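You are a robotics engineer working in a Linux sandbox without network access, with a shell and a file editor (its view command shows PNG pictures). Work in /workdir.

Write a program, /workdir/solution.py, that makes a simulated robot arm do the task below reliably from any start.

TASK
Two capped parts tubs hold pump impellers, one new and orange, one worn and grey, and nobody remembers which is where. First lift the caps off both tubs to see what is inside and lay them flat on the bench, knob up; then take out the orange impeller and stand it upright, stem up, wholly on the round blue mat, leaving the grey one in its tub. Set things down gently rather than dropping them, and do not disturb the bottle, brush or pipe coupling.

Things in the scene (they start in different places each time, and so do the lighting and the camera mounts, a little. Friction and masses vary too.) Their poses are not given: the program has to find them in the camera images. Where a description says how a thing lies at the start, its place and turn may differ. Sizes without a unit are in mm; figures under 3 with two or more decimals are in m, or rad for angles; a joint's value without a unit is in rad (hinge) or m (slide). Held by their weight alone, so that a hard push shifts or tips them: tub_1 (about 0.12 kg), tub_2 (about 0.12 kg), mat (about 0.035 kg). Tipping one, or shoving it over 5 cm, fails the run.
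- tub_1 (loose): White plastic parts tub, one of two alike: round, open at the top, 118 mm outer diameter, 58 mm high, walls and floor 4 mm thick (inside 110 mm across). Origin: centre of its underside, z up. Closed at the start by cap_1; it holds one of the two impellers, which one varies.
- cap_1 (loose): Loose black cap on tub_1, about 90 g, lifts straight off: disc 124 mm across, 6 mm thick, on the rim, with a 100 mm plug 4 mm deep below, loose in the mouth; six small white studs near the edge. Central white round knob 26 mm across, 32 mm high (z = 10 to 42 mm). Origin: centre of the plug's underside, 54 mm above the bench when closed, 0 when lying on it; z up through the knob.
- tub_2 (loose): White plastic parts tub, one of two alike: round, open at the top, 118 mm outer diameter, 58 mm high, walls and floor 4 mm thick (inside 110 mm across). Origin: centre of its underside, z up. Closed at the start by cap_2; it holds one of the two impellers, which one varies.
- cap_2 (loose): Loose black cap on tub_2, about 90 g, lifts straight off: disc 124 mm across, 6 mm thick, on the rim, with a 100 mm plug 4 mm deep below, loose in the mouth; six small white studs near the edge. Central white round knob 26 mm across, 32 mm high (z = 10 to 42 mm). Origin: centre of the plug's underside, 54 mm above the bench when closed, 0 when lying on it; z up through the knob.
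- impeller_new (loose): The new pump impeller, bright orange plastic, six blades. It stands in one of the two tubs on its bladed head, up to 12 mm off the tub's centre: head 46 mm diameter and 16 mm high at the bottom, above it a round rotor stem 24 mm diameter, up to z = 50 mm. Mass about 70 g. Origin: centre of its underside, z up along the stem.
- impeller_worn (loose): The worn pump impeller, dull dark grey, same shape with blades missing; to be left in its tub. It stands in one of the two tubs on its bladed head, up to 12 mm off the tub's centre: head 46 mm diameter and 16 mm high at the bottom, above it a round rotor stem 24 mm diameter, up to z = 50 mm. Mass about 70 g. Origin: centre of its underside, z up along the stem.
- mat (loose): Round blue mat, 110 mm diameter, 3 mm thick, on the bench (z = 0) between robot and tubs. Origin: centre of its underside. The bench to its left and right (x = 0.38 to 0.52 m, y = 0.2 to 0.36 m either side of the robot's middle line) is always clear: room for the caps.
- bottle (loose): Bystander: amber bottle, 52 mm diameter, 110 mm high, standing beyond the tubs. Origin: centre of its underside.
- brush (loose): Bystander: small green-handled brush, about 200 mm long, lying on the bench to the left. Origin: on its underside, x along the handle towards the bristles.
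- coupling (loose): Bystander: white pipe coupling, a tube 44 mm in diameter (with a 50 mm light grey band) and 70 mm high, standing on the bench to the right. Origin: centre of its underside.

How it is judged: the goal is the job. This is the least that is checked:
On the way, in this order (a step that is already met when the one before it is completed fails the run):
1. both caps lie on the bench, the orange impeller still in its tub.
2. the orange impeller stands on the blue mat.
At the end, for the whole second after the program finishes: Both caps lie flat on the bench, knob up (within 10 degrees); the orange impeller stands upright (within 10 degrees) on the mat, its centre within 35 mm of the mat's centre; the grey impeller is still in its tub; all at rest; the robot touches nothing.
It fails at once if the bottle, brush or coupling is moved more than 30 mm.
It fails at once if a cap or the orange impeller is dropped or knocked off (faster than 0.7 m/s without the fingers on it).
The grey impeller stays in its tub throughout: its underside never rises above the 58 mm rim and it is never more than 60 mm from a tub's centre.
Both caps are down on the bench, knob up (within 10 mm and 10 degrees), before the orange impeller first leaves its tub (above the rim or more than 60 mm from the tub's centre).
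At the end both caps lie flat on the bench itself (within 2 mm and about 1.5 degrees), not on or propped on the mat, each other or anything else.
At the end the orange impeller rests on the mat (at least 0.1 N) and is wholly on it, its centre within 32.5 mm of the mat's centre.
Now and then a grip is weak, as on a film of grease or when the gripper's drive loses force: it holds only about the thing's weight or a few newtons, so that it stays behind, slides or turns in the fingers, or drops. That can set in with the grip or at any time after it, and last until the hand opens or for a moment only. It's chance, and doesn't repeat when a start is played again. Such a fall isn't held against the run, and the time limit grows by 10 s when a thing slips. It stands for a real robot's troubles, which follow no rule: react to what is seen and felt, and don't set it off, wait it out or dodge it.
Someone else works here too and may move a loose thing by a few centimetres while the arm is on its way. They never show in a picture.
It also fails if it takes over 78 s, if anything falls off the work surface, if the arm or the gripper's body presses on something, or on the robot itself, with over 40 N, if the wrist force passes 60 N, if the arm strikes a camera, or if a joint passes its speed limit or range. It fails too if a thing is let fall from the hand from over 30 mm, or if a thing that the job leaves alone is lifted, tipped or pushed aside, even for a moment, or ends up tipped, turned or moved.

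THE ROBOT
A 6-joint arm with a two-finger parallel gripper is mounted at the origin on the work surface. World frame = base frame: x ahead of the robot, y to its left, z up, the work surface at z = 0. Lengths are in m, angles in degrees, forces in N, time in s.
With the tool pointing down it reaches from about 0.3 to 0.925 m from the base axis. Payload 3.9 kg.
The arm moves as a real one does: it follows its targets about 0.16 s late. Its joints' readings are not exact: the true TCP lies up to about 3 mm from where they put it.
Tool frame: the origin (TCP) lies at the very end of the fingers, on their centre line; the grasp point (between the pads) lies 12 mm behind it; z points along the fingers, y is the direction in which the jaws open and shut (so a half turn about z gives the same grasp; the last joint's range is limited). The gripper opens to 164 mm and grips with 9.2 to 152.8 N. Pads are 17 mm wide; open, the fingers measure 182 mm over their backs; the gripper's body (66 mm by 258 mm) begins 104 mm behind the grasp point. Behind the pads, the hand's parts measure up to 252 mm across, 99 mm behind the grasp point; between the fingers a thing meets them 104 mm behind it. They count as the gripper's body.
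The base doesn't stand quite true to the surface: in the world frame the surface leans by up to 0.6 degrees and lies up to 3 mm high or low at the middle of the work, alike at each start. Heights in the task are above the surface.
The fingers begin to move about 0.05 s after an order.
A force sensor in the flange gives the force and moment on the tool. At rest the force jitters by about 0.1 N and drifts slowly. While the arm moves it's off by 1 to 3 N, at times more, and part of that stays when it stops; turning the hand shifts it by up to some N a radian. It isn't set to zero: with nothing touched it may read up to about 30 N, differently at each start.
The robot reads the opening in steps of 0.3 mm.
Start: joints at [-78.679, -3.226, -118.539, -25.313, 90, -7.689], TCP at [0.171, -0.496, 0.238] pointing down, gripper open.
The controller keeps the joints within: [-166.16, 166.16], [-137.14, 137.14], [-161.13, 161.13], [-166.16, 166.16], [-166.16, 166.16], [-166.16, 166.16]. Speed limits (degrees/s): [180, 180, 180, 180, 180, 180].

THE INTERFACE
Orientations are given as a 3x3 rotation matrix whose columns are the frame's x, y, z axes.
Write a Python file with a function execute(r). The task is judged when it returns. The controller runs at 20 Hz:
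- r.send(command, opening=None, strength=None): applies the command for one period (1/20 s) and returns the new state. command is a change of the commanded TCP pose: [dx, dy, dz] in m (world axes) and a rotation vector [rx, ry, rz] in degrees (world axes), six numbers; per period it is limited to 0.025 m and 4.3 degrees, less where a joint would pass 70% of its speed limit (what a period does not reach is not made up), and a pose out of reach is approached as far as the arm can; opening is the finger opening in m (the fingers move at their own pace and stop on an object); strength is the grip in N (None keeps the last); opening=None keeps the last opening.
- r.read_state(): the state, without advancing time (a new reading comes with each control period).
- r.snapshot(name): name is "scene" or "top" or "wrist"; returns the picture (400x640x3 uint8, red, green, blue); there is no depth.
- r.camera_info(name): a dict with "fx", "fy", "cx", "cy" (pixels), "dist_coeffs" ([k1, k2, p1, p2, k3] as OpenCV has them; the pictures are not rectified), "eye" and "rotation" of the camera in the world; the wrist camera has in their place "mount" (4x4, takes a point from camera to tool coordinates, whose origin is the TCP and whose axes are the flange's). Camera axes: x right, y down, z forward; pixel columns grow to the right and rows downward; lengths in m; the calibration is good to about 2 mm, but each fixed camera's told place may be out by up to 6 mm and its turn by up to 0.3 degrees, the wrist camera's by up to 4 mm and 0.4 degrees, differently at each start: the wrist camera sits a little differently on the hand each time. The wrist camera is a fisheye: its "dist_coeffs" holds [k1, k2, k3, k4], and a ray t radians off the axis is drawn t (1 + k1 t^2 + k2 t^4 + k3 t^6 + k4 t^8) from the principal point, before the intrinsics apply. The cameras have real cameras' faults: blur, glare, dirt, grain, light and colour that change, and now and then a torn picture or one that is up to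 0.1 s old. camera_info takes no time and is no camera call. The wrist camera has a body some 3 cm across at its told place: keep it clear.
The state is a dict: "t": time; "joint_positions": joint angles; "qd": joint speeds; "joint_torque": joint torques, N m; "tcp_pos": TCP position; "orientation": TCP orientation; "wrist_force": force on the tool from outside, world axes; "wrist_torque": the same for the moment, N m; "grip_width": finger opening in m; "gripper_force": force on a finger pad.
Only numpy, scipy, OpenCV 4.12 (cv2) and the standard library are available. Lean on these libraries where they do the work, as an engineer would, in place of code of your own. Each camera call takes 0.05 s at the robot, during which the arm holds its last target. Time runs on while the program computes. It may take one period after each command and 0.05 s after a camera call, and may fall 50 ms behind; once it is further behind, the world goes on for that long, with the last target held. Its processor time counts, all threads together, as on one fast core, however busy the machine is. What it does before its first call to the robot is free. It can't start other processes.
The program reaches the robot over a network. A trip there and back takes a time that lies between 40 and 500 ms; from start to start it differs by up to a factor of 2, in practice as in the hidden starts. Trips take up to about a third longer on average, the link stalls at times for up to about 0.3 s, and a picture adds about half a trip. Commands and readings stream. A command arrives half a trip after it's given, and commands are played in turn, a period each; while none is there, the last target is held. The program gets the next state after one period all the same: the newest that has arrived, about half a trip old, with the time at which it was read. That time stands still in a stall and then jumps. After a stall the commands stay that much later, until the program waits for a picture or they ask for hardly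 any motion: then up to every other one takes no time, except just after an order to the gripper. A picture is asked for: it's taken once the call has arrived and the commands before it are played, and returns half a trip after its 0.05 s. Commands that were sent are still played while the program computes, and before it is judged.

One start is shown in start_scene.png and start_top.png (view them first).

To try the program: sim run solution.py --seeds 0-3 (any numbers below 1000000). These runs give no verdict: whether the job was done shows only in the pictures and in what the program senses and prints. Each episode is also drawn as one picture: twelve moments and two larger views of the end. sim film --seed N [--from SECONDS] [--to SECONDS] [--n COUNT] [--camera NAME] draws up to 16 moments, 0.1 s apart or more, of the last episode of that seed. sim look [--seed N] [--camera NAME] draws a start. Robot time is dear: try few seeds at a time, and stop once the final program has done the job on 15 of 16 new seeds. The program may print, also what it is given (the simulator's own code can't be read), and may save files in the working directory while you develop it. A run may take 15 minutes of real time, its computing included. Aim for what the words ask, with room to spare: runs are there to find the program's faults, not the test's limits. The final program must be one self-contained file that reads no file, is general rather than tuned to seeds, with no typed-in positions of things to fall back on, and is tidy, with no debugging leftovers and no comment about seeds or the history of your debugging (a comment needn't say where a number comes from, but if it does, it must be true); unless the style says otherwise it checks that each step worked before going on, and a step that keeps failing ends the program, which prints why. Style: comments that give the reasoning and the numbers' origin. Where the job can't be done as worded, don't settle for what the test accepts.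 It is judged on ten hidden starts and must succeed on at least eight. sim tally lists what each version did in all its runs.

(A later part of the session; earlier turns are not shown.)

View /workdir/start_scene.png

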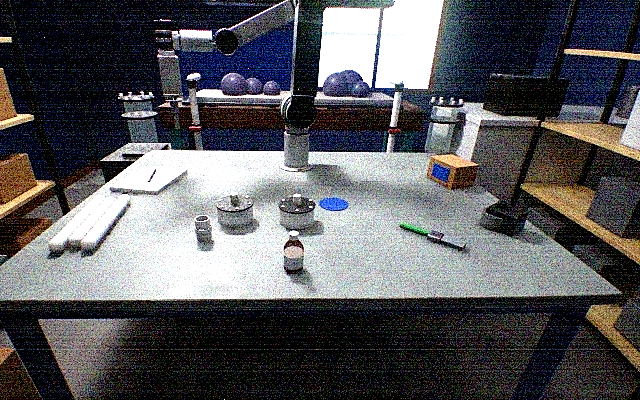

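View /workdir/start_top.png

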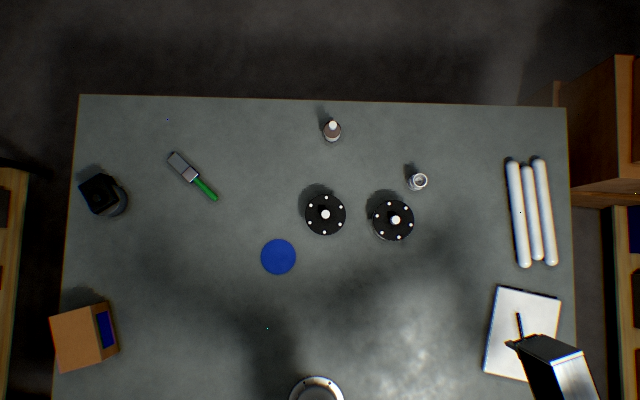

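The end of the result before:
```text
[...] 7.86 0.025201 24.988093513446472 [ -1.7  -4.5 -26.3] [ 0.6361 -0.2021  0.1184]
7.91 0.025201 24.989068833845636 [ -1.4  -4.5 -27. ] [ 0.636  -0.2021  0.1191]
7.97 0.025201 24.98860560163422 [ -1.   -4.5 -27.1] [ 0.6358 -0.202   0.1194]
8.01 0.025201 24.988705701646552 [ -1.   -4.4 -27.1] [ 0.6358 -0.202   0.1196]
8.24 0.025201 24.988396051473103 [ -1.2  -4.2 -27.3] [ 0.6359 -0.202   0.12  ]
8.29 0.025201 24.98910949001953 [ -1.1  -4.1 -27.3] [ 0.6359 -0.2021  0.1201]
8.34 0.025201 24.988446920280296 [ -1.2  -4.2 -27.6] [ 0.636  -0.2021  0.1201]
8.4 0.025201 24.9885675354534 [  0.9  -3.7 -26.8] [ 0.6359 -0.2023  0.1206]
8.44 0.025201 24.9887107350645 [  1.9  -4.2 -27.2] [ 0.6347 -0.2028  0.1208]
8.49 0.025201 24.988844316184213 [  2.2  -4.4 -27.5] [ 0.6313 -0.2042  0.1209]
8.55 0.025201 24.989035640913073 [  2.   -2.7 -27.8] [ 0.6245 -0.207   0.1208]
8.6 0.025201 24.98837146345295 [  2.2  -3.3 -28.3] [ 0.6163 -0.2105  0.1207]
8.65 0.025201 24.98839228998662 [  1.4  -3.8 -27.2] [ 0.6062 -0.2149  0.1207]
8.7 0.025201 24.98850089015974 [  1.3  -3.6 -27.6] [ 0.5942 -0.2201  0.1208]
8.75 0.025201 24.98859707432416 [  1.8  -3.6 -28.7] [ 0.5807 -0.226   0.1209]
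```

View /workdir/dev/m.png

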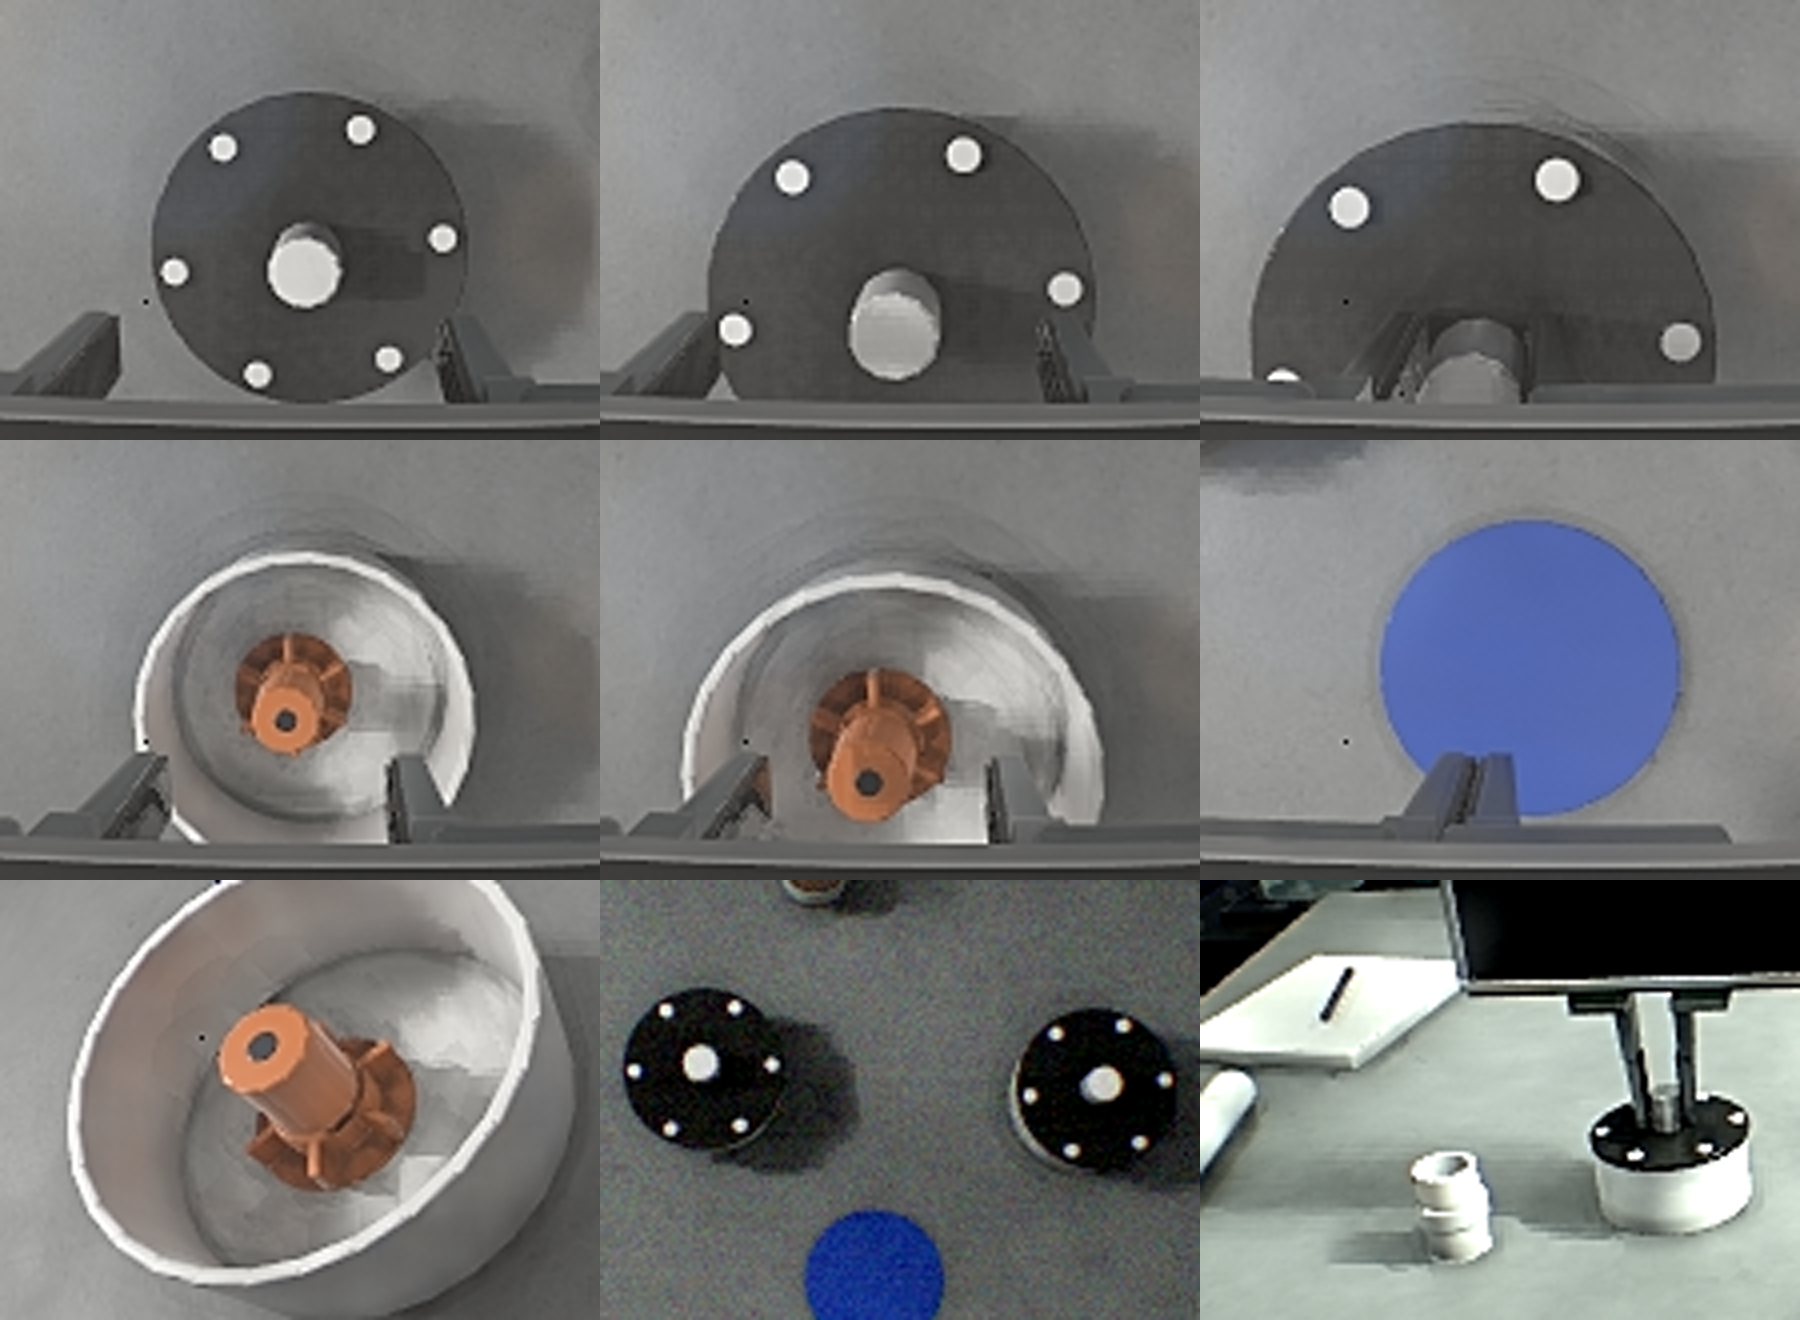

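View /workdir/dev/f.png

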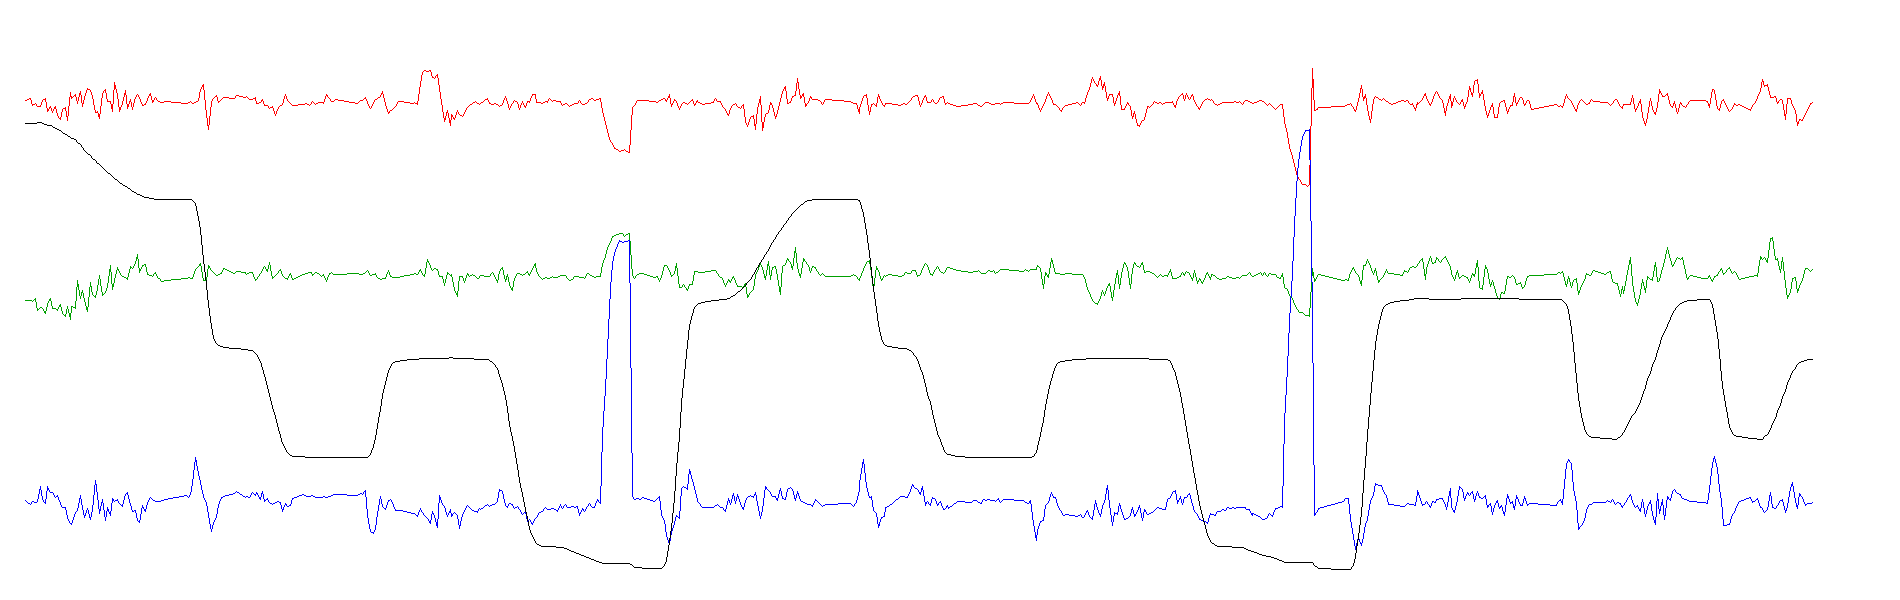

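```bash
cd /workdir; cat > solution.py <<'E'
"""Uncap two tubs, then stand the orange impeller on the blue mat.

The top camera gives a first idea of where things are. Every grasp and every
set-down is then aimed from a fresh wrist picture, since things may be moved
meanwhile. Each thing is handled in a loop of look, pick, place, look again, so
a slip simply leads to another round from wherever the thing has ended up.

Lengths are in m and angles in rad. Sizes come from the task description unless
a comment says otherwise.
"""
from dataclasses import dataclass, field

import cv2
import numpy as np
from scipy.optimize import least_squares
from scipy.spatial.transform import Rotation

# ---- The things ----
TUB_INNER, TUB_OUTER, TUB_HEIGHT, TUB_FLOOR = 0.055, 0.059, 0.058, 0.004
CAP_RADIUS, CAP_CLOSED_Z = 0.062, 0.054
KNOB_RADIUS, KNOB_TOP = 0.013, 0.042
STUD_RING, STUD_Z = 0.052, 0.011       # measured in wrist pictures
HEAD_RADIUS, HEAD_TOP = 0.023, 0.016
STEM_RADIUS, STEM_TOP = 0.012, 0.050
MAT_RADIUS, MAT_TOP = 0.055, 0.003
# A whole cap fits the always-clear patches (x 0.38..0.52, |y| 0.2..0.36) here,
# in the corner farthest from the mat and the tubs.
CAP_SPOT = (0.445, 0.295)
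# The part of the bench that is searched: its middle, and half its side.
WORK_CENTRE, WORK_HALF = (0.60, 0.0), 0.40

# ---- The hand ----
PERIOD = 0.05
PAD_DEPTH, PAD_HALF_WIDTH = 0.012, 0.0085
# A finger is 9 mm thick at its tip and, as the scene camera shows, flares by
# some 4 mm over the length that goes into a tub.
FINGER_THICKNESS = 0.013
# Over ten times a thing's weight, yet light enough that a thing pressed on the
# bench slides in the pads before the wrist force limit is reached.
GRIP_FORCE = 15.0
HELD_WIDTH = (0.020, 0.030)            # knob 26 mm, stem 24 mm
CAP_OPENING, STEM_OPENING = 0.080, 0.048
# Grasp points along each thing's axis. They keep the fingertips 9 mm above the
# cap's disc or the blades, more than the height errors add up to.
CAP_GRASP_Z, STEM_GRASP_Z = 0.031, 0.037
# Height of the underside while carried. A cap is wide, so it passes above
# everything (bottle: 110 mm); the impeller clears the rim even if it has slid
# down to the very fingertips (25 mm).
CAP_CARRY_Z, IMPELLER_CARRY_Z = 0.118, 0.088
# The hand hides what lies behind the fingers from the wrist camera, so it looks
# from a little further back. At this TCP height it is above everything.
LOOK_BACK, LOOK_Z = 0.030, 0.150
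# Leaning up to this far, the hand's body stays 75 mm above the bench, over the
# tubs and the coupling. Together they turn a lying impeller by a right angle.
MAX_PICK_PITCH, MAX_PLACE_PITCH = np.radians(40), np.radians(50)
LEVEL = np.radians(8)                  # a smaller tilt needs no leaning hand
ATTEMPTS = 5

UP = np.array([0.0, 0.0, 1.0])


class Failure(Exception):
    """The job cannot be finished; the message says why."""


class Retry(Exception):
    """This round did not work; look again and start over."""


def heading(angle):
    return np.array([np.cos(angle), np.sin(angle)])


def azimuth(v):
    return np.arctan2(v[1], v[0])


def distance(a, b):
    """Distance along the bench."""
    return np.hypot(a[0] - b[0], a[1] - b[1])


def turn(yaw, pitch):
    return Rotation.from_euler("ZY", [yaw, pitch]).as_matrix()


@dataclass
class Thing:
    """Pose of a round thing: the centre of its underside, and its axis."""
    origin: np.ndarray
    axis: np.ndarray = field(default_factory=UP.copy)
    studs: np.ndarray = None

    @property
    def tilt(self):
        return np.arccos(np.clip(self.axis[2], -1, 1))

    def at(self, height):
        return self.origin + height * self.axis


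# ---------------------------------------------------------------- vision

class View:
    """A picture together with the pose and lens of the camera that took it."""

    def __init__(self, image, info, eye, rotation):
        self.image, self.eye, self.rotation = image, eye, rotation
        self.lens = cv2.fisheye if "mount" in info else cv2
        self.dist = np.asarray(info["dist_coeffs"], float)
        self.K = np.array([[info["fx"], 0, info["cx"]], [0, info["fy"], info["cy"]], [0, 0, 1]])

    def onto(self, points, z):
        """Where the lines of sight through the points meet the height z."""
        rays = np.asarray(points) - self.eye
        return (self.eye + rays * (z - self.eye[2]) / rays[..., 2:])[..., :2]


class Plan:
    """A square of a picture redrawn to scale on the level plane at height z.

    Columns run along x and rows along y, so known sizes hold for any camera.
    """

    def __init__(self, view, centre, half, z, step):
        self.step, self.corner = step, np.asarray(centre[:2]) - half
        size = int(2 * half / step) + 1
        pixel_to_ray = view.rotation.T @ np.column_stack(
            [[step, 0, 0], [0, step, 0], np.r_[self.corner, z] - view.eye])
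        maps = view.lens.initUndistortRectifyMap(
            view.K, view.dist, np.linalg.inv(pixel_to_ray), np.eye(3), (size, size), cv2.CV_32FC1)
        self.rgb = cv2.remap(view.image, *maps, cv2.INTER_LINEAR).astype(np.float32)
        self.grey = self.rgb.mean(axis=2)

    def world(self, pixels):
        return self.corner + np.asarray(pixels, float) * self.step

    def blur(self, image, sigma):
        return cv2.GaussianBlur(image, (0, 0), sigma / self.step)

    def ring(self, inner, outer):
        """Averaging kernel over a ring (a disc for inner = 0) with soft edges."""
        n = int(np.ceil(outer / self.step)) + 1
        radius = np.hypot(*np.mgrid[-n:n + 1, -n:n + 1])
        kernel = np.clip(outer / self.step - radius + 0.5, 0, 1)
        if inner:
            kernel -= np.clip(inner / self.step - radius + 0.5, 0, 1)
        return (kernel / kernel.sum()).astype(np.float32)

    def mean(self, image, inner, outer):
        return cv2.filter2D(image, -1, self.ring(inner, outer))

    def peak(self, score, reach):
        """Place and value of the best score within reach of the middle."""
        middle = (len(score) - 1) / 2
        near = np.hypot(*(np.indices(score.shape) - middle)) * self.step <= reach
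        _, value, _, pixel = cv2.minMaxLoc(score, near.astype(np.uint8))
        return self.world(pixel), value

    def excess(self, strong, weak):
        """How far one colour channel exceeds another, from -1 to 1.

        The grey bench fills most of a plan, so its median colour is taken as
        the colour of the light. The added 20 keeps grain in the dark from
        counting as colour.
        """
        sample = self.rgb[::4, ::4][self.grey[::4, ::4] >= np.median(self.grey[::4, ::4])]
        light = np.median(sample, axis=0) + 1
        rgb = cv2.GaussianBlur(self.rgb, (0, 0), 1.0) * (light.mean() / light)
        return (rgb[..., strong] - rgb[..., weak]) / (rgb[..., strong] + rgb[..., weak] + 20)

    def outline(self, mask, inside):
        """Outline of the mask's patch nearest a place, in m, and its area."""
        patches = cv2.findContours(mask.astype(np.uint8), cv2.RETR_EXTERNAL, cv2.CHAIN_APPROX_NONE)[0]
        pixel = tuple(float(v) for v in (inside - self.corner) / self.step)
        patch = max(patches, key=lambda c: cv2.pointPolygonTest(c, pixel, True))
        return self.world(patch[:, 0]), cv2.contourArea(patch) * self.step ** 2


def find_studs(view, centre, half, z):
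    """Small spots brighter than all around them, as points at height z."""
    plan = Plan(view, centre, half, z, 0.0015 if half > 0.2 else 0.001)
    smooth = plan.blur(plan.grey, 0.0012)
    core = plan.blur(plan.grey, 0.0025)
    # Studs are about 10 mm across, so a ring of 8 mm radius lies on the black disc.
    around = cv2.dilate(smooth, (plan.ring(0.008, 0.0081) > 0).astype(np.uint8))
    contrast = (core - around) / (core + 20)
    rows, cols = np.nonzero((core == cv2.dilate(core, np.ones((7, 7)))) & (contrast > 0.08))
    n = int(0.007 / plan.step)
    spots = []
    for i in np.argsort(-contrast[rows, cols])[:40]:
        r, c = rows[i], cols[i]
        if min(r, c) >= n:
            patch = smooth[r - n:r + n + 1, c - n:c + n + 1]
            m = cv2.moments(np.clip(patch - (core[r, c] + around[r, c]) / 2, 0, None))
            if m["m00"] > 0:
                spots.append([*plan.world([c - n + m["m10"] / m["m00"], r - n + m["m01"] / m["m00"]]), z])
    return np.array(spots).reshape(-1, 3)


def stud_rings(spots):
    """Groups of at least four spots that lie on one ring of six studs.

    Three neighbouring studs a, b, c put the centre at a + c - b and the other
    three opposite them, which still holds when the cap is tilted. Yields the
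    studs' numbers round the ring (anticlockwise) and the spots' indices.
    """
    xy = spots[:, :2]
    gaps = np.linalg.norm(xy[:, None] - xy, axis=2) / STUD_RING
    adjacent = (gaps > 0.55) & (gaps < 1.3)
    rings = []
    for a, b, c in zip(*np.nonzero(adjacent[:, :, None] & adjacent[None])):
        centre = xy[a] + xy[c] - xy[b]
        arms = xy[[a, b, c]] - centre
        # 0.87 for a level cap seen at its true height; tilt makes it smaller.
        if not 0.45 < np.linalg.det(arms[:2]) / STUD_RING ** 2 < 1.3:
            continue
        misses = np.linalg.norm((centre + np.vstack([arms, -arms]))[:, None] - xy, axis=2)
        numbers = np.flatnonzero(misses.min(axis=1) < 0.012)
        if len(numbers) >= 4:
            rings.append((-len(numbers), misses.min(axis=1)[numbers].sum(), numbers, misses.argmin(axis=1)[numbers]))
    seen = []
    for _, _, numbers, indices in sorted(rings, key=lambda ring: ring[:2]):
        if not any(set(indices) <= other for other in seen):
            seen.append(set(indices))
            yield numbers, indices


def fit_cap(view, numbers, studs):
    """A cap's pose from its studs and the top of its knob, or None."""
    model = np.column_stack([STUD_RING * heading(numbers * np.pi / 3).T, np.full(len(numbers), STUD_Z)])
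    # The ring's apparent size gives its distance, which tells where to seek the knob.
    affine = np.linalg.lstsq(np.column_stack([model[:, :2], np.ones(len(model))]), studs[:, :2], rcond=None)[0]
    middle = view.eye + (np.r_[affine[2], studs[0, 2]] - view.eye) / np.linalg.norm(affine[:2], 2)
    knob_z = middle[2] + KNOB_TOP - STUD_Z
    plan = Plan(view, middle, 0.05, knob_z, 0.0007)
    top = plan.mean(plan.grey, 0, KNOB_RADIUS)
    knob, contrast = plan.peak(top - plan.mean(plan.grey, KNOB_RADIUS, KNOB_RADIUS + 0.003), 0.028)
    if contrast < 0.15 * top.max():
        return None
    model = np.vstack([model, [0, 0, KNOB_TOP]])
    seen = np.vstack([studs, np.r_[knob, knob_z]])
    rays = (seen - view.eye) @ view.rotation
    ok, rvec, tvec = cv2.solvePnP(model, rays[:, :2] / rays[:, 2:], np.eye(3), None, flags=cv2.SOLVEPNP_SQPNP)
    if not ok:
        return None
    rotation = view.rotation @ cv2.Rodrigues(rvec)[0]
    origin = view.eye + view.rotation @ tvec.ravel()
    placed = model @ rotation.T + origin
    misfit = np.linalg.norm(view.onto(placed, middle[2]) - view.onto(seen, middle[2]), axis=1)
    # A torn picture or a chance group of spots does not fit this well.
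    if misfit.max() > 0.003 or rotation[2, 2] < 0.4:
        return None
    ring = np.column_stack([STUD_RING * heading(np.arange(6) * np.pi / 3).T, np.full(6, STUD_Z)])
    return Thing(origin, rotation[:, 2], ring @ rotation.T + origin)


def find_caps(view, centre, half):
    """The knob-up caps in a square, the best seen first."""
    # Half way between a cap on the bench and one on a tub suits both.
    spots = find_studs(view, centre, half, STUD_Z + CAP_CLOSED_Z / 2)
    caps, used = [], set()
    for numbers, indices in stud_rings(spots):
        cap = None if used & set(indices) else fit_cap(view, numbers, spots[indices])
        if cap:
            caps.append(cap)
            used.update(indices)
    return caps


def find_mat(view, centre, half):
    """The mat's centre, or None. Up to half of it may be hidden."""
    plan = Plan(view, centre, half, MAT_TOP, 0.002)
    blue = plan.excess(2, 0)
    place, strength = plan.peak(plan.blur(blue, 0.010), half)
    if strength < 0.12:
        return None
    edge, area = plan.outline(blue > strength / 2, place)
    if not 0.35 < area / (np.pi * MAT_RADIUS ** 2) < 1.3:
        return None

    def misfit(xy):
        return np.linalg.norm(edge - xy, axis=1) - MAT_RADIUS

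    # Edges of whatever hides the mat are outliers to the circle.
    start = cv2.minEnclosingCircle(edge.astype(np.float32))[0]
    fit = least_squares(misfit, start, loss="cauchy", f_scale=0.002, x_scale=0.01)
    return fit.x if np.mean(np.abs(fit.fun) < 0.004) > 0.35 else None


def find_tub(view, near, bench):
    """The centre of an open tub, from its thin white rim, or None."""
    reach = 0.05
    plan = Plan(view, near, reach + TUB_OUTER + 0.008, bench + TUB_HEIGHT, 0.001)
    ridge = np.clip(plan.blur(plan.grey, 0.001) / (plan.blur(plan.grey, 0.004) + 10) - 1, -0.1, 0.1)
    score = plan.mean(ridge, TUB_INNER, TUB_OUTER)
    place, value = plan.peak(score, reach)
    return place if value - np.median(score) > 0.03 else None


CIRCLE = heading(np.linspace(0, 2 * np.pi, 32, endpoint=False)).T


def rest_height(tilt):
    """Height of the impeller's origin above its lowest point."""
    return max(radius * abs(np.sin(tilt)) - z * np.cos(tilt)
               for radius, z in ((HEAD_RADIUS, 0), (HEAD_RADIUS, HEAD_TOP), (STEM_RADIUS, STEM_TOP)))


def outside_impeller(view, impeller, points, z):
    """How far points on a plan at height z lie outside the impeller's outline.

    Head and stem are each convex, so the distance to one is the largest, over
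    all directions, by which the point reaches further than the part does.
    """
    across = np.linalg.svd(impeller.axis[None])[2][1:]
    reach = points @ CIRCLE.T
    parts = []
    for radius, ends in ((HEAD_RADIUS, (0, HEAD_TOP)), (STEM_RADIUS, (HEAD_TOP / 2, STEM_TOP))):
        rims = np.vstack([impeller.at(end) + radius * CIRCLE @ across for end in ends])
        parts.append((reach - (view.onto(rims, z) @ CIRCLE.T).max(axis=0)).max(axis=1))
    return np.minimum(*parts)


def orange_patch(view, centre, reach, z):
    """Outline and area, at height z, of the most orange patch near a place."""
    plan = Plan(view, centre, reach + 0.05, z, 0.001 if reach < 0.2 else 0.002)
    orange = plan.excess(0, 2)
    place, strength = plan.peak(plan.blur(orange, 0.005), reach)
    # The impeller reads about 0.45, its glow on the tub's wall 0.15.
    if strength < 0.22:
        return None, 0.0
    return plan.outline(orange > 0.55 * strength, place)


def find_impeller(view, centre, reach, floor):
    """The orange impeller, standing or fallen over, fitted to its outline."""
    z = floor + HEAD_TOP
    edge, area = orange_patch(view, centre, reach, z)
    if not 0.6 < area / (np.pi * HEAD_RADIUS ** 2) < 2.0:
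        return None
    edge = edge[::max(1, len(edge) // 60)]

    def pose(x, y, tilt=0.0, towards=0.0):
        axis = np.r_[np.sin(tilt) * heading(towards), np.cos(tilt)]
        return Thing(np.array([x, y, floor + rest_height(tilt)]), axis)

    def fit(start):
        result = least_squares(lambda p: outside_impeller(view, pose(*p), edge, z), start, max_nfev=15,
                               x_scale=[0.01, 0.01, 0.4, 0.4][:len(start)], loss="soft_l1", f_scale=0.001)
        return np.sqrt(np.mean(result.fun ** 2)), pose(*result.x)

    middle = edge.mean(axis=0)
    misfit, impeller = fit(middle)
    if misfit > 0.0015:
        # Tilt has two more unknowns, so it must explain the outline clearly better.
        fallen = min((fit([*(middle - 0.02 * heading(a)), np.pi / 2, a]) for a in np.arange(6) * np.pi / 3),
                     key=lambda candidate: candidate[0])
        if fallen[0] < 0.6 * misfit:
            misfit, impeller = fallen
    return impeller if misfit < 0.003 else None


# ---------------------------------------------------------------- motion

class Arm:
    """Smooth moves of the pose (x, y, z, yaw, pitch), and the gripper.

    At zero pitch the tool points down with its x axis (the camera's side) along
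    yaw. Pitch leans the hand towards that side, about the jaws' axis.
    """

    def __init__(self, robot):
        self.robot = robot
        self.state = robot.read_state()
        self.holding = False
        self.sync()

    def sync(self):
        """Take the measured pose for the commanded one; the arm must be at rest."""
        self.orientation = np.array(self.state["orientation"])
        yaw, pitch, _ = Rotation.from_matrix(self.orientation * [1, -1, -1]).as_euler("ZYX")
        self.pose = np.r_[self.state["tcp_pos"], yaw, pitch]

    def step(self, pose=None, opening=None):
        """One control period; raises Retry as soon as a held thing is lost."""
        command = np.zeros(6)
        if pose is not None:
            orientation = turn(*pose[3:]) * [1, -1, -1]
            command[:3] = pose[:3] - self.pose[:3]
            command[3:] = Rotation.from_matrix(orientation @ self.orientation.T).as_rotvec(degrees=True)
            self.pose, self.orientation = pose, orientation
        self.state = self.robot.send(command, opening, None if opening is None else GRIP_FORCE)
        if self.holding and self.state["grip_width"] < HELD_WIDTH[0]:
            self.holding = False
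            raise Retry("it slipped out of the fingers")

    def move(self, pose, speed=0.40, opening=None):
        """Straight move with a half-sine speed profile.

        The peaks (speed, and 70 degrees/s) are below the controller's limits of
        0.5 m/s and 86 degrees/s, so that no part of a command is cut off.
        """
        start, change = self.pose, np.asarray(pose, float) - self.pose
        length = np.linalg.norm(change[:3])
        duration = np.pi / 2 * max(length / speed, np.linalg.norm(change[3:]) / np.radians(70))
        # Short moves are stretched so that they accelerate by at most 1.5 m/s^2.
        duration = max(duration, np.pi * np.sqrt(length / 3.0), PERIOD)
        for phase in np.linspace(0, np.pi, int(np.ceil(duration / PERIOD)) + 1)[1:]:
            self.step(start + change * (1 - np.cos(phase)) / 2, opening)
            opening = None

    def move_to_height(self, z, speed=0.40):
        self.move(np.r_[self.pose[:2], z, self.pose[3:]], speed)

    def settle(self):
        """Wait until the arm has come to rest at its target."""
        target = self.pose
        for _ in range(2):
            calm = 0
            for _ in range(30):
                self.step()
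                there = np.linalg.norm(self.state["tcp_pos"] - target[:3]) < 0.003
                calm = calm + 1 if there and np.abs(self.state["qd"]).max() < 1.5 else 0
                if calm == 2:
                    return
            # The controller cut the move short and does not make that up.
            self.sync()
            self.move(target, 0.15)
        raise Failure(f"the arm cannot reach {target[:3].round(3)}")

    def open(self, width):
        self.holding = False
        self.step(opening=width)
        for _ in range(40):
            if abs(self.state["grip_width"] - width) < 0.004:
                return
            self.step()
        raise Failure("the gripper does not open")

    def grip(self, opening):
        """Close on a knob or stem; if none is gripped, let go and raise Retry."""
        self.step(opening=0.0)
        firm = 0
        for _ in range(30):
            self.step()
            firm = firm + 1 if self.state["gripper_force"] > GRIP_FORCE / 2 else 0
            if firm == 3 or self.state["grip_width"] < HELD_WIDTH[0]:
                break
        width, force = self.state["grip_width"], self.state["gripper_force"]
        if firm < 3 or not HELD_WIDTH[0] < width < HELD_WIDTH[1]:
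            self.open(opening)
            raise Retry(f"no proper grip ({width * 1000:.0f} mm, {force:.0f} N)")
        self.holding = True

    def feel_down(self, z, speed):
        """Go down to height z or to a contact; tells whether there was one."""
        recent = [self.state["wrist_force"][2]]
        read_at = None
        while self.pose[2] > z:
            # While the link stalls no force is felt, so the hand waits.
            stalled, read_at = self.state["t"] == read_at, self.state["t"]
            self.step(None if stalled else self.pose - [0, 0, speed * PERIOD, 0, 0])
            unloaded = np.median(recent[-10:])
            recent.append(self.state["wrist_force"][2])
            if recent[-1] - unloaded > 3.5:
                # The target runs ahead of the hand, and contact was measured at
                # 10 N/mm, so the target is taken back to where the hand is.
                self.step(np.r_[self.pose[:2], self.state["tcp_pos"][2], self.pose[3:]])
                for _ in range(5):
                    recent.append(self.state["wrist_force"][2])
                    self.step()
                # A true contact still builds up through the lag; noise does not.
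                if max(recent[-6:]) - unloaded > 6.0:
                    return True
        return False

    def set_down(self, pose, width):
        """Lower the held thing, due to touch at the pose, by feel, and let go."""
        # It may hang up to 25 mm lower than it was gripped, so feeling starts there.
        self.move(pose + [0, 0, 0.028, 0, 0], 0.25)
        self.settle()
        if self.feel_down(pose[2] + 0.006, 0.022):
            # That may have pushed it up the pads and lifted it off again.
            self.move_to_height(self.pose[2] + 0.002)
            self.settle()
        # A weak grip lets the pads slide on without a force to feel. 8 mm past
        # the expected height the thing is down anyway and the tips are still free.
        self.feel_down(pose[2] - 0.008, 0.008)
        self.open(width)
        self.move(self.backed_off(self.pose, 0.045), 0.20)

    @staticmethod
    def backed_off(pose, length):
        """The pose drawn back along the fingers."""
        return np.r_[pose[:3] + length * turn(*pose[3:])[:, 2], pose[3:]]


# ---------------------------------------------------------------- the job

class Job:
    def __init__(self, robot):
        self.robot = robot
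        self.arm = Arm(robot)
        self.mount_error = np.zeros(3)     # of the wrist camera, in tool axes
        self.bench = 0.0
        self.tubs = []
        self.caps = []                     # where each was last seen or held
        self.mat = None
        self.view = None                   # the newest wrist picture

    def say(self, text):
        print(f"{self.arm.state['t']:5.1f} s  {text}")

    # ---- looking ----

    def top_view(self):
        info = self.robot.camera_info("top")
        return View(self.robot.snapshot("top"), info, np.array(info["eye"]), np.array(info["rotation"]))

    def wrist_view(self):
        """A wrist picture; the arm must have settled."""
        image, info = self.robot.snapshot("wrist"), self.robot.camera_info("wrist")
        state, mount = self.robot.read_state(), np.array(info["mount"])
        tool = np.array(state["orientation"])
        eye = state["tcp_pos"] + tool @ (mount[:3, 3] + self.mount_error)
        self.view = View(image, info, eye, tool @ mount[:3, :3])
        return self.view

    def see(self, find, tries=3):
        """What find makes of a wrist picture; a picture may be spoilt, so try a few."""
        for _ in range(tries):
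            found = find(self.wrist_view())
            if found is not None:
                return found
        return None

    def hover(self, place, opening=None, yaw=None, back=LOOK_BACK, z=LOOK_Z):
        """Bring the empty hand to where the wrist camera has the place in full view."""
        yaw = azimuth(place) if yaw is None else yaw
        target = np.r_[place[:2] - back * heading(yaw), z, yaw, 0]
        # Only above the knobs and the bottle may the fingers travel sideways.
        if self.arm.pose[2] < 0.12:
            self.arm.move_to_height(0.125)
        self.arm.move(target, opening=opening)
        self.arm.settle()

    def locate(self, name, find, guess, opening):
        """Find a thing from close above, starting from a guess.

        find(view, centre, reach) gives a Thing or None.
        """
        for _ in range(3):
            self.hover(guess, opening)
            thing = self.see(lambda view: find(view, guess, 0.10), tries=2)
            if thing and distance(thing.origin, guess) < 0.025:
                return thing
            if thing is None:
                # From high up and further back the camera sees all around.
                self.hover(guess * (1 - 0.12 / np.linalg.norm(guess)), back=0.0, z=0.26)
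                thing = self.see(lambda view: find(view, guess, 0.30))
            if thing is None:
                break
            guess = thing.origin[:2]
        raise Failure(f"cannot find {name}")

    def track_mat(self, view):
        mat = find_mat(view, self.mat, 0.16)
        if mat is not None:
            self.mat = mat
        return mat

    def survey(self):
        """Find both caps and the mat with the top camera, while the arm is aside."""
        for _ in range(6):
            view = self.top_view()
            caps = find_caps(view, WORK_CENTRE, WORK_HALF)
            self.mat = find_mat(view, WORK_CENTRE, WORK_HALF)
            if len(caps) >= 2 and self.mat is not None:
                break
        else:
            raise Failure("the top camera does not show two caps and the mat")
        # From this far the known height is better than the one the fit gives.
        places = [view.onto(cap.at(STUD_Z), CAP_CLOSED_Z + STUD_Z) for cap in caps[:2]]
        self.caps = sorted(places, key=lambda place: place[1])     # right one first
        self.tubs = list(self.caps)

    def cap_finder(self, index):
        def find(view, centre, reach):
            caps = find_caps(view, centre, reach + CAP_RADIUS)
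            # The other cap may have been moved by a few centimetres.
            caps = [cap for cap in caps if distance(cap.origin, self.caps[1 - index]) > 0.05]
            return min(caps, key=lambda cap: distance(cap.origin, centre), default=None)
        return find

    def calibrate(self):
        """Measure how the wrist camera sits, on the first cap.

        An error in the mount turns with the hand and the cap does not, so two
        looks some 80 degrees apart tell them apart. Returns the cap.
        """
        find, guess = self.cap_finder(0), self.caps[0]
        looks = []
        for yaw in azimuth(guess) + np.radians([-80, 0]):
            self.hover(guess, CAP_OPENING, yaw)
            cap = self.see(lambda view: find(view, guess, 0.10))
            if cap is None:
                return None
            guess = cap.origin[:2]
            looks.append((cap.at(CAP_GRASP_Z), self.arm.orientation))
        (first, tool_1), (second, tool_2) = looks
        error = np.linalg.solve((tool_1 - tool_2)[:2, :2], (second - first)[:2])
        # 4 mm and 0.4 degrees explain 7 mm at most; more means the cap was moved.
        if np.linalg.norm(error) < 0.008:
            self.mount_error[:2] = error
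        # The camera's height and the bench's are about equally uncertain, so
        # each is given half of what the cap seems to be too high.
        self.bench = self.mount_error[2] = np.clip(cap.origin[2] - CAP_CLOSED_Z, -0.010, 0.010) / 2
        shift = tool_2 @ self.mount_error
        return Thing(cap.origin + shift, cap.axis, cap.studs + shift)

    # ---- picking and placing ----

    @staticmethod
    def along_tilt(thing):
        """Yaw that puts the jaws square to a tilted thing, and the tilt along it."""
        radial = azimuth(thing.origin)
        yaw = radial + (azimuth(thing.axis) - radial + np.pi / 2) % np.pi - np.pi / 2
        return yaw, np.arctan2(thing.axis[:2] @ heading(yaw), thing.axis[2])

    def pick(self, point, yaw, pitch, opening, still_there, speed=0.12):
        """Grip with the pads at the point; returns the hand's pose."""
        arm = self.arm
        grasp = arm.backed_off(np.r_[point, yaw, pitch], -PAD_DEPTH)
        # 45 mm back the fingertips are above the knob, or above the tub's rim.
        above = arm.backed_off(grasp, 0.045)
        if pitch or abs(yaw - arm.pose[3]) > 0.3 or above[2] < 0.10:
            arm.move(np.r_[above[:2], max(above[2], 0.10), yaw, pitch], opening=opening)
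        arm.move(above, opening=opening)
        arm.open(opening)
        arm.move(grasp, speed)
        arm.settle()
        try:
            if not any(still_there(self.wrist_view()) for _ in range(2)):
                raise Retry("it is not between the fingers")
            arm.grip(opening)
        except Retry:
            arm.move(above, 0.20)
            raise
        return grasp

    def carry(self, thing, grasp, spot, height, righting, yaw=None):
        """Lift the gripped thing, turn it by -righting and take it above the spot.

        Returns the hand's pose that would put the thing's origin at the spot.
        """
        arm = self.arm
        pitch = grasp[4] - righting
        if yaw is None:
            yaw = grasp[3]
        if abs(pitch) > LEVEL:
            # A hand leaning sideways keeps clear of the arm's own base and the bottle.
            yaw = azimuth(spot) + np.copysign(np.pi / 2, grasp[3] - azimuth(spot))
        offset = turn(yaw, pitch) @ turn(*grasp[3:]).T @ (grasp[:3] - thing.origin)
        pose = np.r_[spot + offset, yaw, pitch]
        z = self.bench + height + max(offset[2], grasp[2] - thing.origin[2])
        arm.move_to_height(max(z, grasp[2] + 0.03), 0.20)
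        arm.move(np.r_[pose[:2], z, pose[3:]], 0.30)
        return pose

    # ---- the caps ----

    def cap_spot(self, side):
        """The place for a cap, moved outwards if the mat has been pushed close to it."""
        spot = np.array([CAP_SPOT[0], side * CAP_SPOT[1]])
        while distance(spot, self.mat) < CAP_RADIUS + MAT_RADIUS + 0.020:
            spot[1] += side * 0.005
        return spot

    def cap_is_down(self, cap, side):
        return (distance(cap.origin, self.cap_spot(side)) < 0.035
                and distance(cap.origin, self.mat) > CAP_RADIUS + MAT_RADIUS
                and cap.tilt < LEVEL and cap.origin[2] < self.bench + 0.012)

    def move_cap(self, cap, side):
        yaw, tilt = self.along_tilt(cap) if cap.tilt > LEVEL else (self.arm.pose[3], 0.0)

        def still_there(view):
            # Only the two or three studs on the camera's side show from here.
            z = cap.at(STUD_Z)[2]
            spots = find_studs(view, cap.origin, 0.09, z)
            misses = np.linalg.norm(view.onto(cap.studs, z)[:, None] - spots[:, :2], axis=2)
            return np.count_nonzero(misses < 0.004) >= 2

        # A cap leaning on something is righted half before and half after the grasp.
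        grasp = self.pick(cap.at(CAP_GRASP_Z), yaw, tilt / 2, CAP_OPENING, still_there)
        spot = self.cap_spot(side)
        pose = self.carry(cap, grasp, np.r_[spot, self.bench], CAP_CARRY_Z, tilt, azimuth(spot))
        self.arm.set_down(pose, 0.060)

    def uncap(self, index, cap=None):
        """Lay a cap on its side of the bench; cap is its pose if just measured."""
        name, side = (("the right cap", -1), ("the left cap", 1))[index]
        for attempt in range(ATTEMPTS + 1):
            cap = cap or self.locate(name, self.cap_finder(index), self.caps[index], CAP_OPENING)
            self.track_mat(self.view)
            if attempt == 0:
                self.tubs[index] = cap.origin[:2]
            if self.cap_is_down(cap, side):
                self.caps[index] = cap.origin[:2]
                self.say(f"{name} lies flat on the bench")
                return
            if attempt < ATTEMPTS:
                try:
                    self.move_cap(cap, side)
                except Retry as trouble:
                    self.say(f"{name}: {trouble}")
                self.caps[index], cap = self.arm.state["tcp_pos"][:2].copy(), None
        raise Failure(f"{name} is not flat on the bench after {ATTEMPTS} attempts")

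    # ---- the impeller ----

    def impeller_finder(self, view, centre, reach):
        # Tub floor (4 mm), mat (3 mm) and bench differ too little to matter here.
        return find_impeller(view, centre, reach, self.bench + MAT_TOP)

    def orange_tub(self):
        """Look into the tubs, the one that shows more orange from afar first."""
        z = self.bench + STEM_TOP
        for tub in sorted(self.tubs, key=lambda tub: -orange_patch(self.view, tub, TUB_INNER, z)[1]):
            self.hover(tub, STEM_OPENING)
            impeller = self.see(lambda view: self.impeller_finder(view, tub, 0.07))
            if impeller:
                return impeller
        raise Failure("neither tub shows an orange impeller")

    def finger_room(self, point, yaw, pitch, opening):
        """Least gap between a tub's wall and the open fingers below the rim."""
        lean = np.tan(pitch) * (self.bench + TUB_HEIGHT - point[2])
        half = PAD_HALF_WIDTH / np.cos(pitch)
        x = np.linspace(min(lean, 0) - half, max(lean, 0) + half, 9)
        y = np.outer([-1, 1], opening / 2 + np.linspace(0, FINGER_THICKNESS, 3))
        corners = point[:2] + np.stack(np.meshgrid(x, y), -1).reshape(-1, 2) @ turn(yaw, 0)[:2, :2].T
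        gaps = []
        for tub in self.tubs:
            radii = np.linalg.norm(corners - tub, axis=1)
            gaps.append(TUB_INNER - radii.max() if distance(point, tub) < TUB_INNER else radii.min() - TUB_OUTER)
        return min(gaps)

    def stem_grasp(self, impeller):
        """Grasp point, yaw, pitch, opening and room for the fingers, and the righting turn."""
        point = impeller.at(STEM_GRASP_Z)
        if impeller.tilt < LEVEL:
            # The smallest turn of the hand that leaves 10 mm to the wall, else the roomiest.
            yaws = self.arm.pose[3] + np.radians(sorted(range(-90, 91, 10), key=abs))
            yaw = max(yaws, key=lambda a: min(self.finger_room(point, a, 0, STEM_OPENING), 0.010))
            pitch = righting = 0.0
        else:
            yaw, tilt = self.along_tilt(impeller)
            # The fingertips reach 15 mm below the pads' middle and must clear the floor.
            point[2] = max(point[2], self.bench + 0.023)
            pitch = np.clip(tilt / 2, -MAX_PICK_PITCH, MAX_PICK_PITCH)
            if self.finger_room(point, yaw, pitch, STEM_OPENING) < 0.004:
                pitch = 0.0
            righting = pitch - np.clip(pitch - tilt, -MAX_PLACE_PITCH, MAX_PLACE_PITCH)
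            # Set down within 25 degrees it settles on its head (it would tip at about
            # 50). Otherwise it is laid on the mat as it is, where there is room to lean.
            if abs(tilt - righting) > np.radians(25):
                pitch = righting = 0.0
        # Close to a wall the jaws are opened less, to 6 mm either side of the stem.
        tight = 0.005 - self.finger_room(point, yaw, pitch, STEM_OPENING)
        opening = STEM_OPENING - np.clip(2 * tight, 0, 0.012)
        return point, yaw, pitch, opening, self.finger_room(point, yaw, pitch, opening), righting

    def move_impeller(self, impeller):
        arm = self.arm
        for index, tub in enumerate(self.tubs):
            if distance(tub, impeller.origin) < 0.15:
                seen = find_tub(self.view, tub, self.bench)
                self.tubs[index] = tub if seen is None else seen
        point, yaw, pitch, opening, room, righting = self.stem_grasp(impeller)
        # Up to 4 mm of overlap is with the fingers' sloping backs, which only nudge the tub.
        if room < -0.004:
            raise Failure("the impeller lies too close to a tub's wall for the fingers")

        def still_there(view):
            z = point[2]
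            edge, area = orange_patch(view, point, 0.05, z)
            return area > 2e-4 and np.percentile(outside_impeller(view, impeller, edge, z), 90) < 0.005

        grasp = self.pick(point, yaw, pitch, opening, still_there, 0.10 if room > 0.004 else 0.04)
        tilt = impeller.tilt - abs(righting)
        # Even left lying, it is the middle of the head that goes to the middle of the mat.
        spot = np.r_[self.mat, self.bench + MAT_TOP + rest_height(tilt)]
        sideways = azimuth(spot) + np.copysign(np.pi / 2, yaw - azimuth(spot))
        pose = self.carry(impeller, grasp, spot, IMPELLER_CARRY_Z, righting, sideways if tilt > 1.0 else None)
        arm.settle()
        if self.see(self.track_mat) is None:
            self.say("the mat is hidden; going by where it was last seen")
        pose[:2] += self.mat - spot[:2]
        arm.move(np.r_[pose[:2], arm.pose[2:]], 0.20)
        arm.set_down(pose, STEM_OPENING + 0.008)

    def impeller_is_placed(self, impeller):
        if impeller.tilt > LEVEL or distance(impeller.origin, self.mat) > 0.10:
            return False
        if self.track_mat(self.view) is None and self.see(self.track_mat) is None:
            raise Failure("cannot see the mat to check the impeller on it")
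        # Wholly on the mat is within 32 mm of its centre; 10 mm are kept to spare.
        return distance(impeller.origin, self.mat) < MAT_RADIUS - HEAD_RADIUS - 0.010

    def fetch_impeller(self):
        name = "the orange impeller"
        impeller = self.orange_tub()
        for _ in range(ATTEMPTS):
            try:
                self.move_impeller(impeller)
            except Retry as trouble:
                self.say(f"{name}: {trouble}")
            impeller = self.locate(name, self.impeller_finder, self.arm.state["tcp_pos"][:2].copy(), STEM_OPENING)
            if self.impeller_is_placed(impeller):
                self.say(f"{name} stands {distance(impeller.origin, self.mat) * 1000:.0f} mm from the mat's centre")
                return
        raise Failure(f"{name} does not stand on the mat after {ATTEMPTS} attempts")

    def run(self):
        self.survey()
        self.uncap(0, self.calibrate())
        self.uncap(1)
        self.fetch_impeller()


def execute(r):
    job = Job(r)
    try:
        job.run()
    except Failure as reason:
        job.say(f"stopped: {reason}")
    else:
        job.say("done")
E
cat > dev/off.py <<'E'
import sys,pickle,time; sys.path.insert(0,'/workdir')
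import numpy as np, cv2
from solution import *
np.set_printoptions(precision=4,suppress=True,linewidth=160)
def mkview(s):
    i=s['info']
    if 'mount' in i:
        T=s['s']['orientation'];m=i['mount']
        return View(s['im'],i,s['s']['tcp_pos']+T@m[:3,3],T@m[:3,:3])
    return View(s['im'],i,i['eye'],i['rotation'])
if __name__=='__main__':
  sh,log=pickle.load(open(sys.argv[1],'rb'))
  for k,s in enumerate(sh):
    if s['name']=='scene': continue
    v=mkview(s); t=time.time()
    c=s['s']['tcp_pos'] if s['name']=='wrist' else WORK_CENTRE
    caps=find_caps(v,c,.16 if s['name']=='wrist' else .4); t1=time.time()
    m=find_mat(v,(.49,-.04),.16); t2=time.time()
    imp=find_impeller(v,(.636,-.202),.07,.003); t3=time.time()
    tub=find_tub(v,(.636,-.202),0)
    print(k,s['name'],s['tag'],[(c.origin,np.degrees(c.tilt).round(1)) for c in caps],'mat',m,'imp',imp and (imp.origin,np.degrees(imp.tilt).round()),'tub',tub,np.diff([t,t1,t2,t3]).round(3))
E
python3 dev/off.py dev/c0.pkl | sed 's/array//g;s/np.float64//g'
```

```text
0 top start [(([ 0.6376, -0.2032,  0.0567]), (0.7)), (([0.6472, 0.0969, 0.0605]), (0.7))] mat [ 0.4891 -0.0379] imp None tub [ 0.633 -0.197] [0.049 0.007 0.008]
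1 wrist open [] mat None imp None tub None [0.009 0.004 0.008]
2 wrist h200 [(([ 0.6259, -0.2048,  0.0543]), (1.6))] mat None imp None tub None [0.017 0.004 0.008]
3 top h200 [(([0.6472, 0.0969, 0.0602]), (0.7))] mat [ 0.4891 -0.0379] imp None tub [ 0.632 -0.197] [0.025 0.007 0.006]
4 wrist h125 [(([ 0.6255, -0.205 ,  0.0549]), (3.2))] mat None imp None tub None [0.018 0.004 0.007]
5 wrist h70 [] mat None imp None tub [ 0.665 -0.167] [0.01  0.004 0.006]
6 wrist grip [(([ 0.6246, -0.2022,  0.0543]), (11.5))] mat None imp None tub [ 0.664 -0.165] [0.015 0.004 0.007]
8 wrist lift [] mat None imp None tub None [0.01  0.004 0.008]
9 wrist rel [] mat [ 0.4805 -0.0383] imp None tub [ 0.626 -0.205] [0.011 0.007 0.101]
10 wrist after [(([ 0.4419, -0.2818,  0.0012]), (1.6))] mat [ 0.4802 -0.0387] imp (([ 0.6277, -0.1987,  0.003 ]), (0.0)) tub [ 0.627 -0.205] [0.018 0.007 0.102]
11 wrist h200 [(([0.6359, 0.0938, 0.055 ]), (1.6))] mat None imp None tub [ 0.623 -0.204] [0.018 0.004 0.098]
12 top h200 [(([ 0.4527, -0.2811,  0.0042]), (0.7))] mat [ 0.5055 -0.0473] imp (([ 0.6362, -0.1945,  0.003 ]), (0.0)) tub [ 0.637 -0.203] [0.026 0.007 0.111]
13 wrist h125 [(([0.6358, 0.0934, 0.054 ]), (2.0))] mat None imp None tub [ 0.623 -0.204] [0.018 0.004 0.095]
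14 wrist h70 [] mat None imp None tub [ 0.623 -0.204] [0.01  0.004 0.125]
15 wrist grip [(([0.6346, 0.0946, 0.0569]), (14.1))] mat None imp None tub [ 0.623 -0.204] [0.018 0.004 0.118]
17 wrist lift [] mat None imp None tub [ 0.623 -0.204] [0.011 0.004 0.095]
18 wrist rel [] mat [ 0.4929 -0.0498] imp None tub [ 0.622 -0.203] [0.01  0.007 0.09 ]
19 wrist after [(([0.4407, 0.2806, 0.0028]), (1.6))] mat [ 0.4925 -0.0497] imp None tub [ 0.622 -0.205] [0.016 0.008 0.101]
20 wrist tub150 [] mat None imp (([ 0.6263, -0.1992,  0.003 ]), (0.0)) tub [ 0.626 -0.204] [0.01  0.004 0.107]
21 wrist tub80 [] mat None imp (([ 0.6257, -0.1988,  0.003 ]), (0.0)) tub [ 0.625 -0.204] [0.011 0.005 0.116]
22 wrist tub150 [] mat None imp None tub [ 0.623 -0.204] [0.01  0.004 0.085]
23 wrist tub80 [] mat None imp None tub [ 0.623 -0.203] [0.006 0.002 0.076]
24 wrist mat [] mat [ 0.4943 -0.0484] imp (([ 0.6239, -0.1988,  0.003 ]), (0.0)) tub [ 0.624 -0.204] [0.008 0.006 0.092]
25 top mat [(([0.4517, 0.2849, 0.005 ]), (1.6)), (([ 0.4527, -0.2818,  0.0013]), (0.7))] mat None imp (([ 0.6375, -0.1957,  0.003 ]), (0.0)) tub [ 0.637 -0.202] [0.036 0.003 0.101]
```

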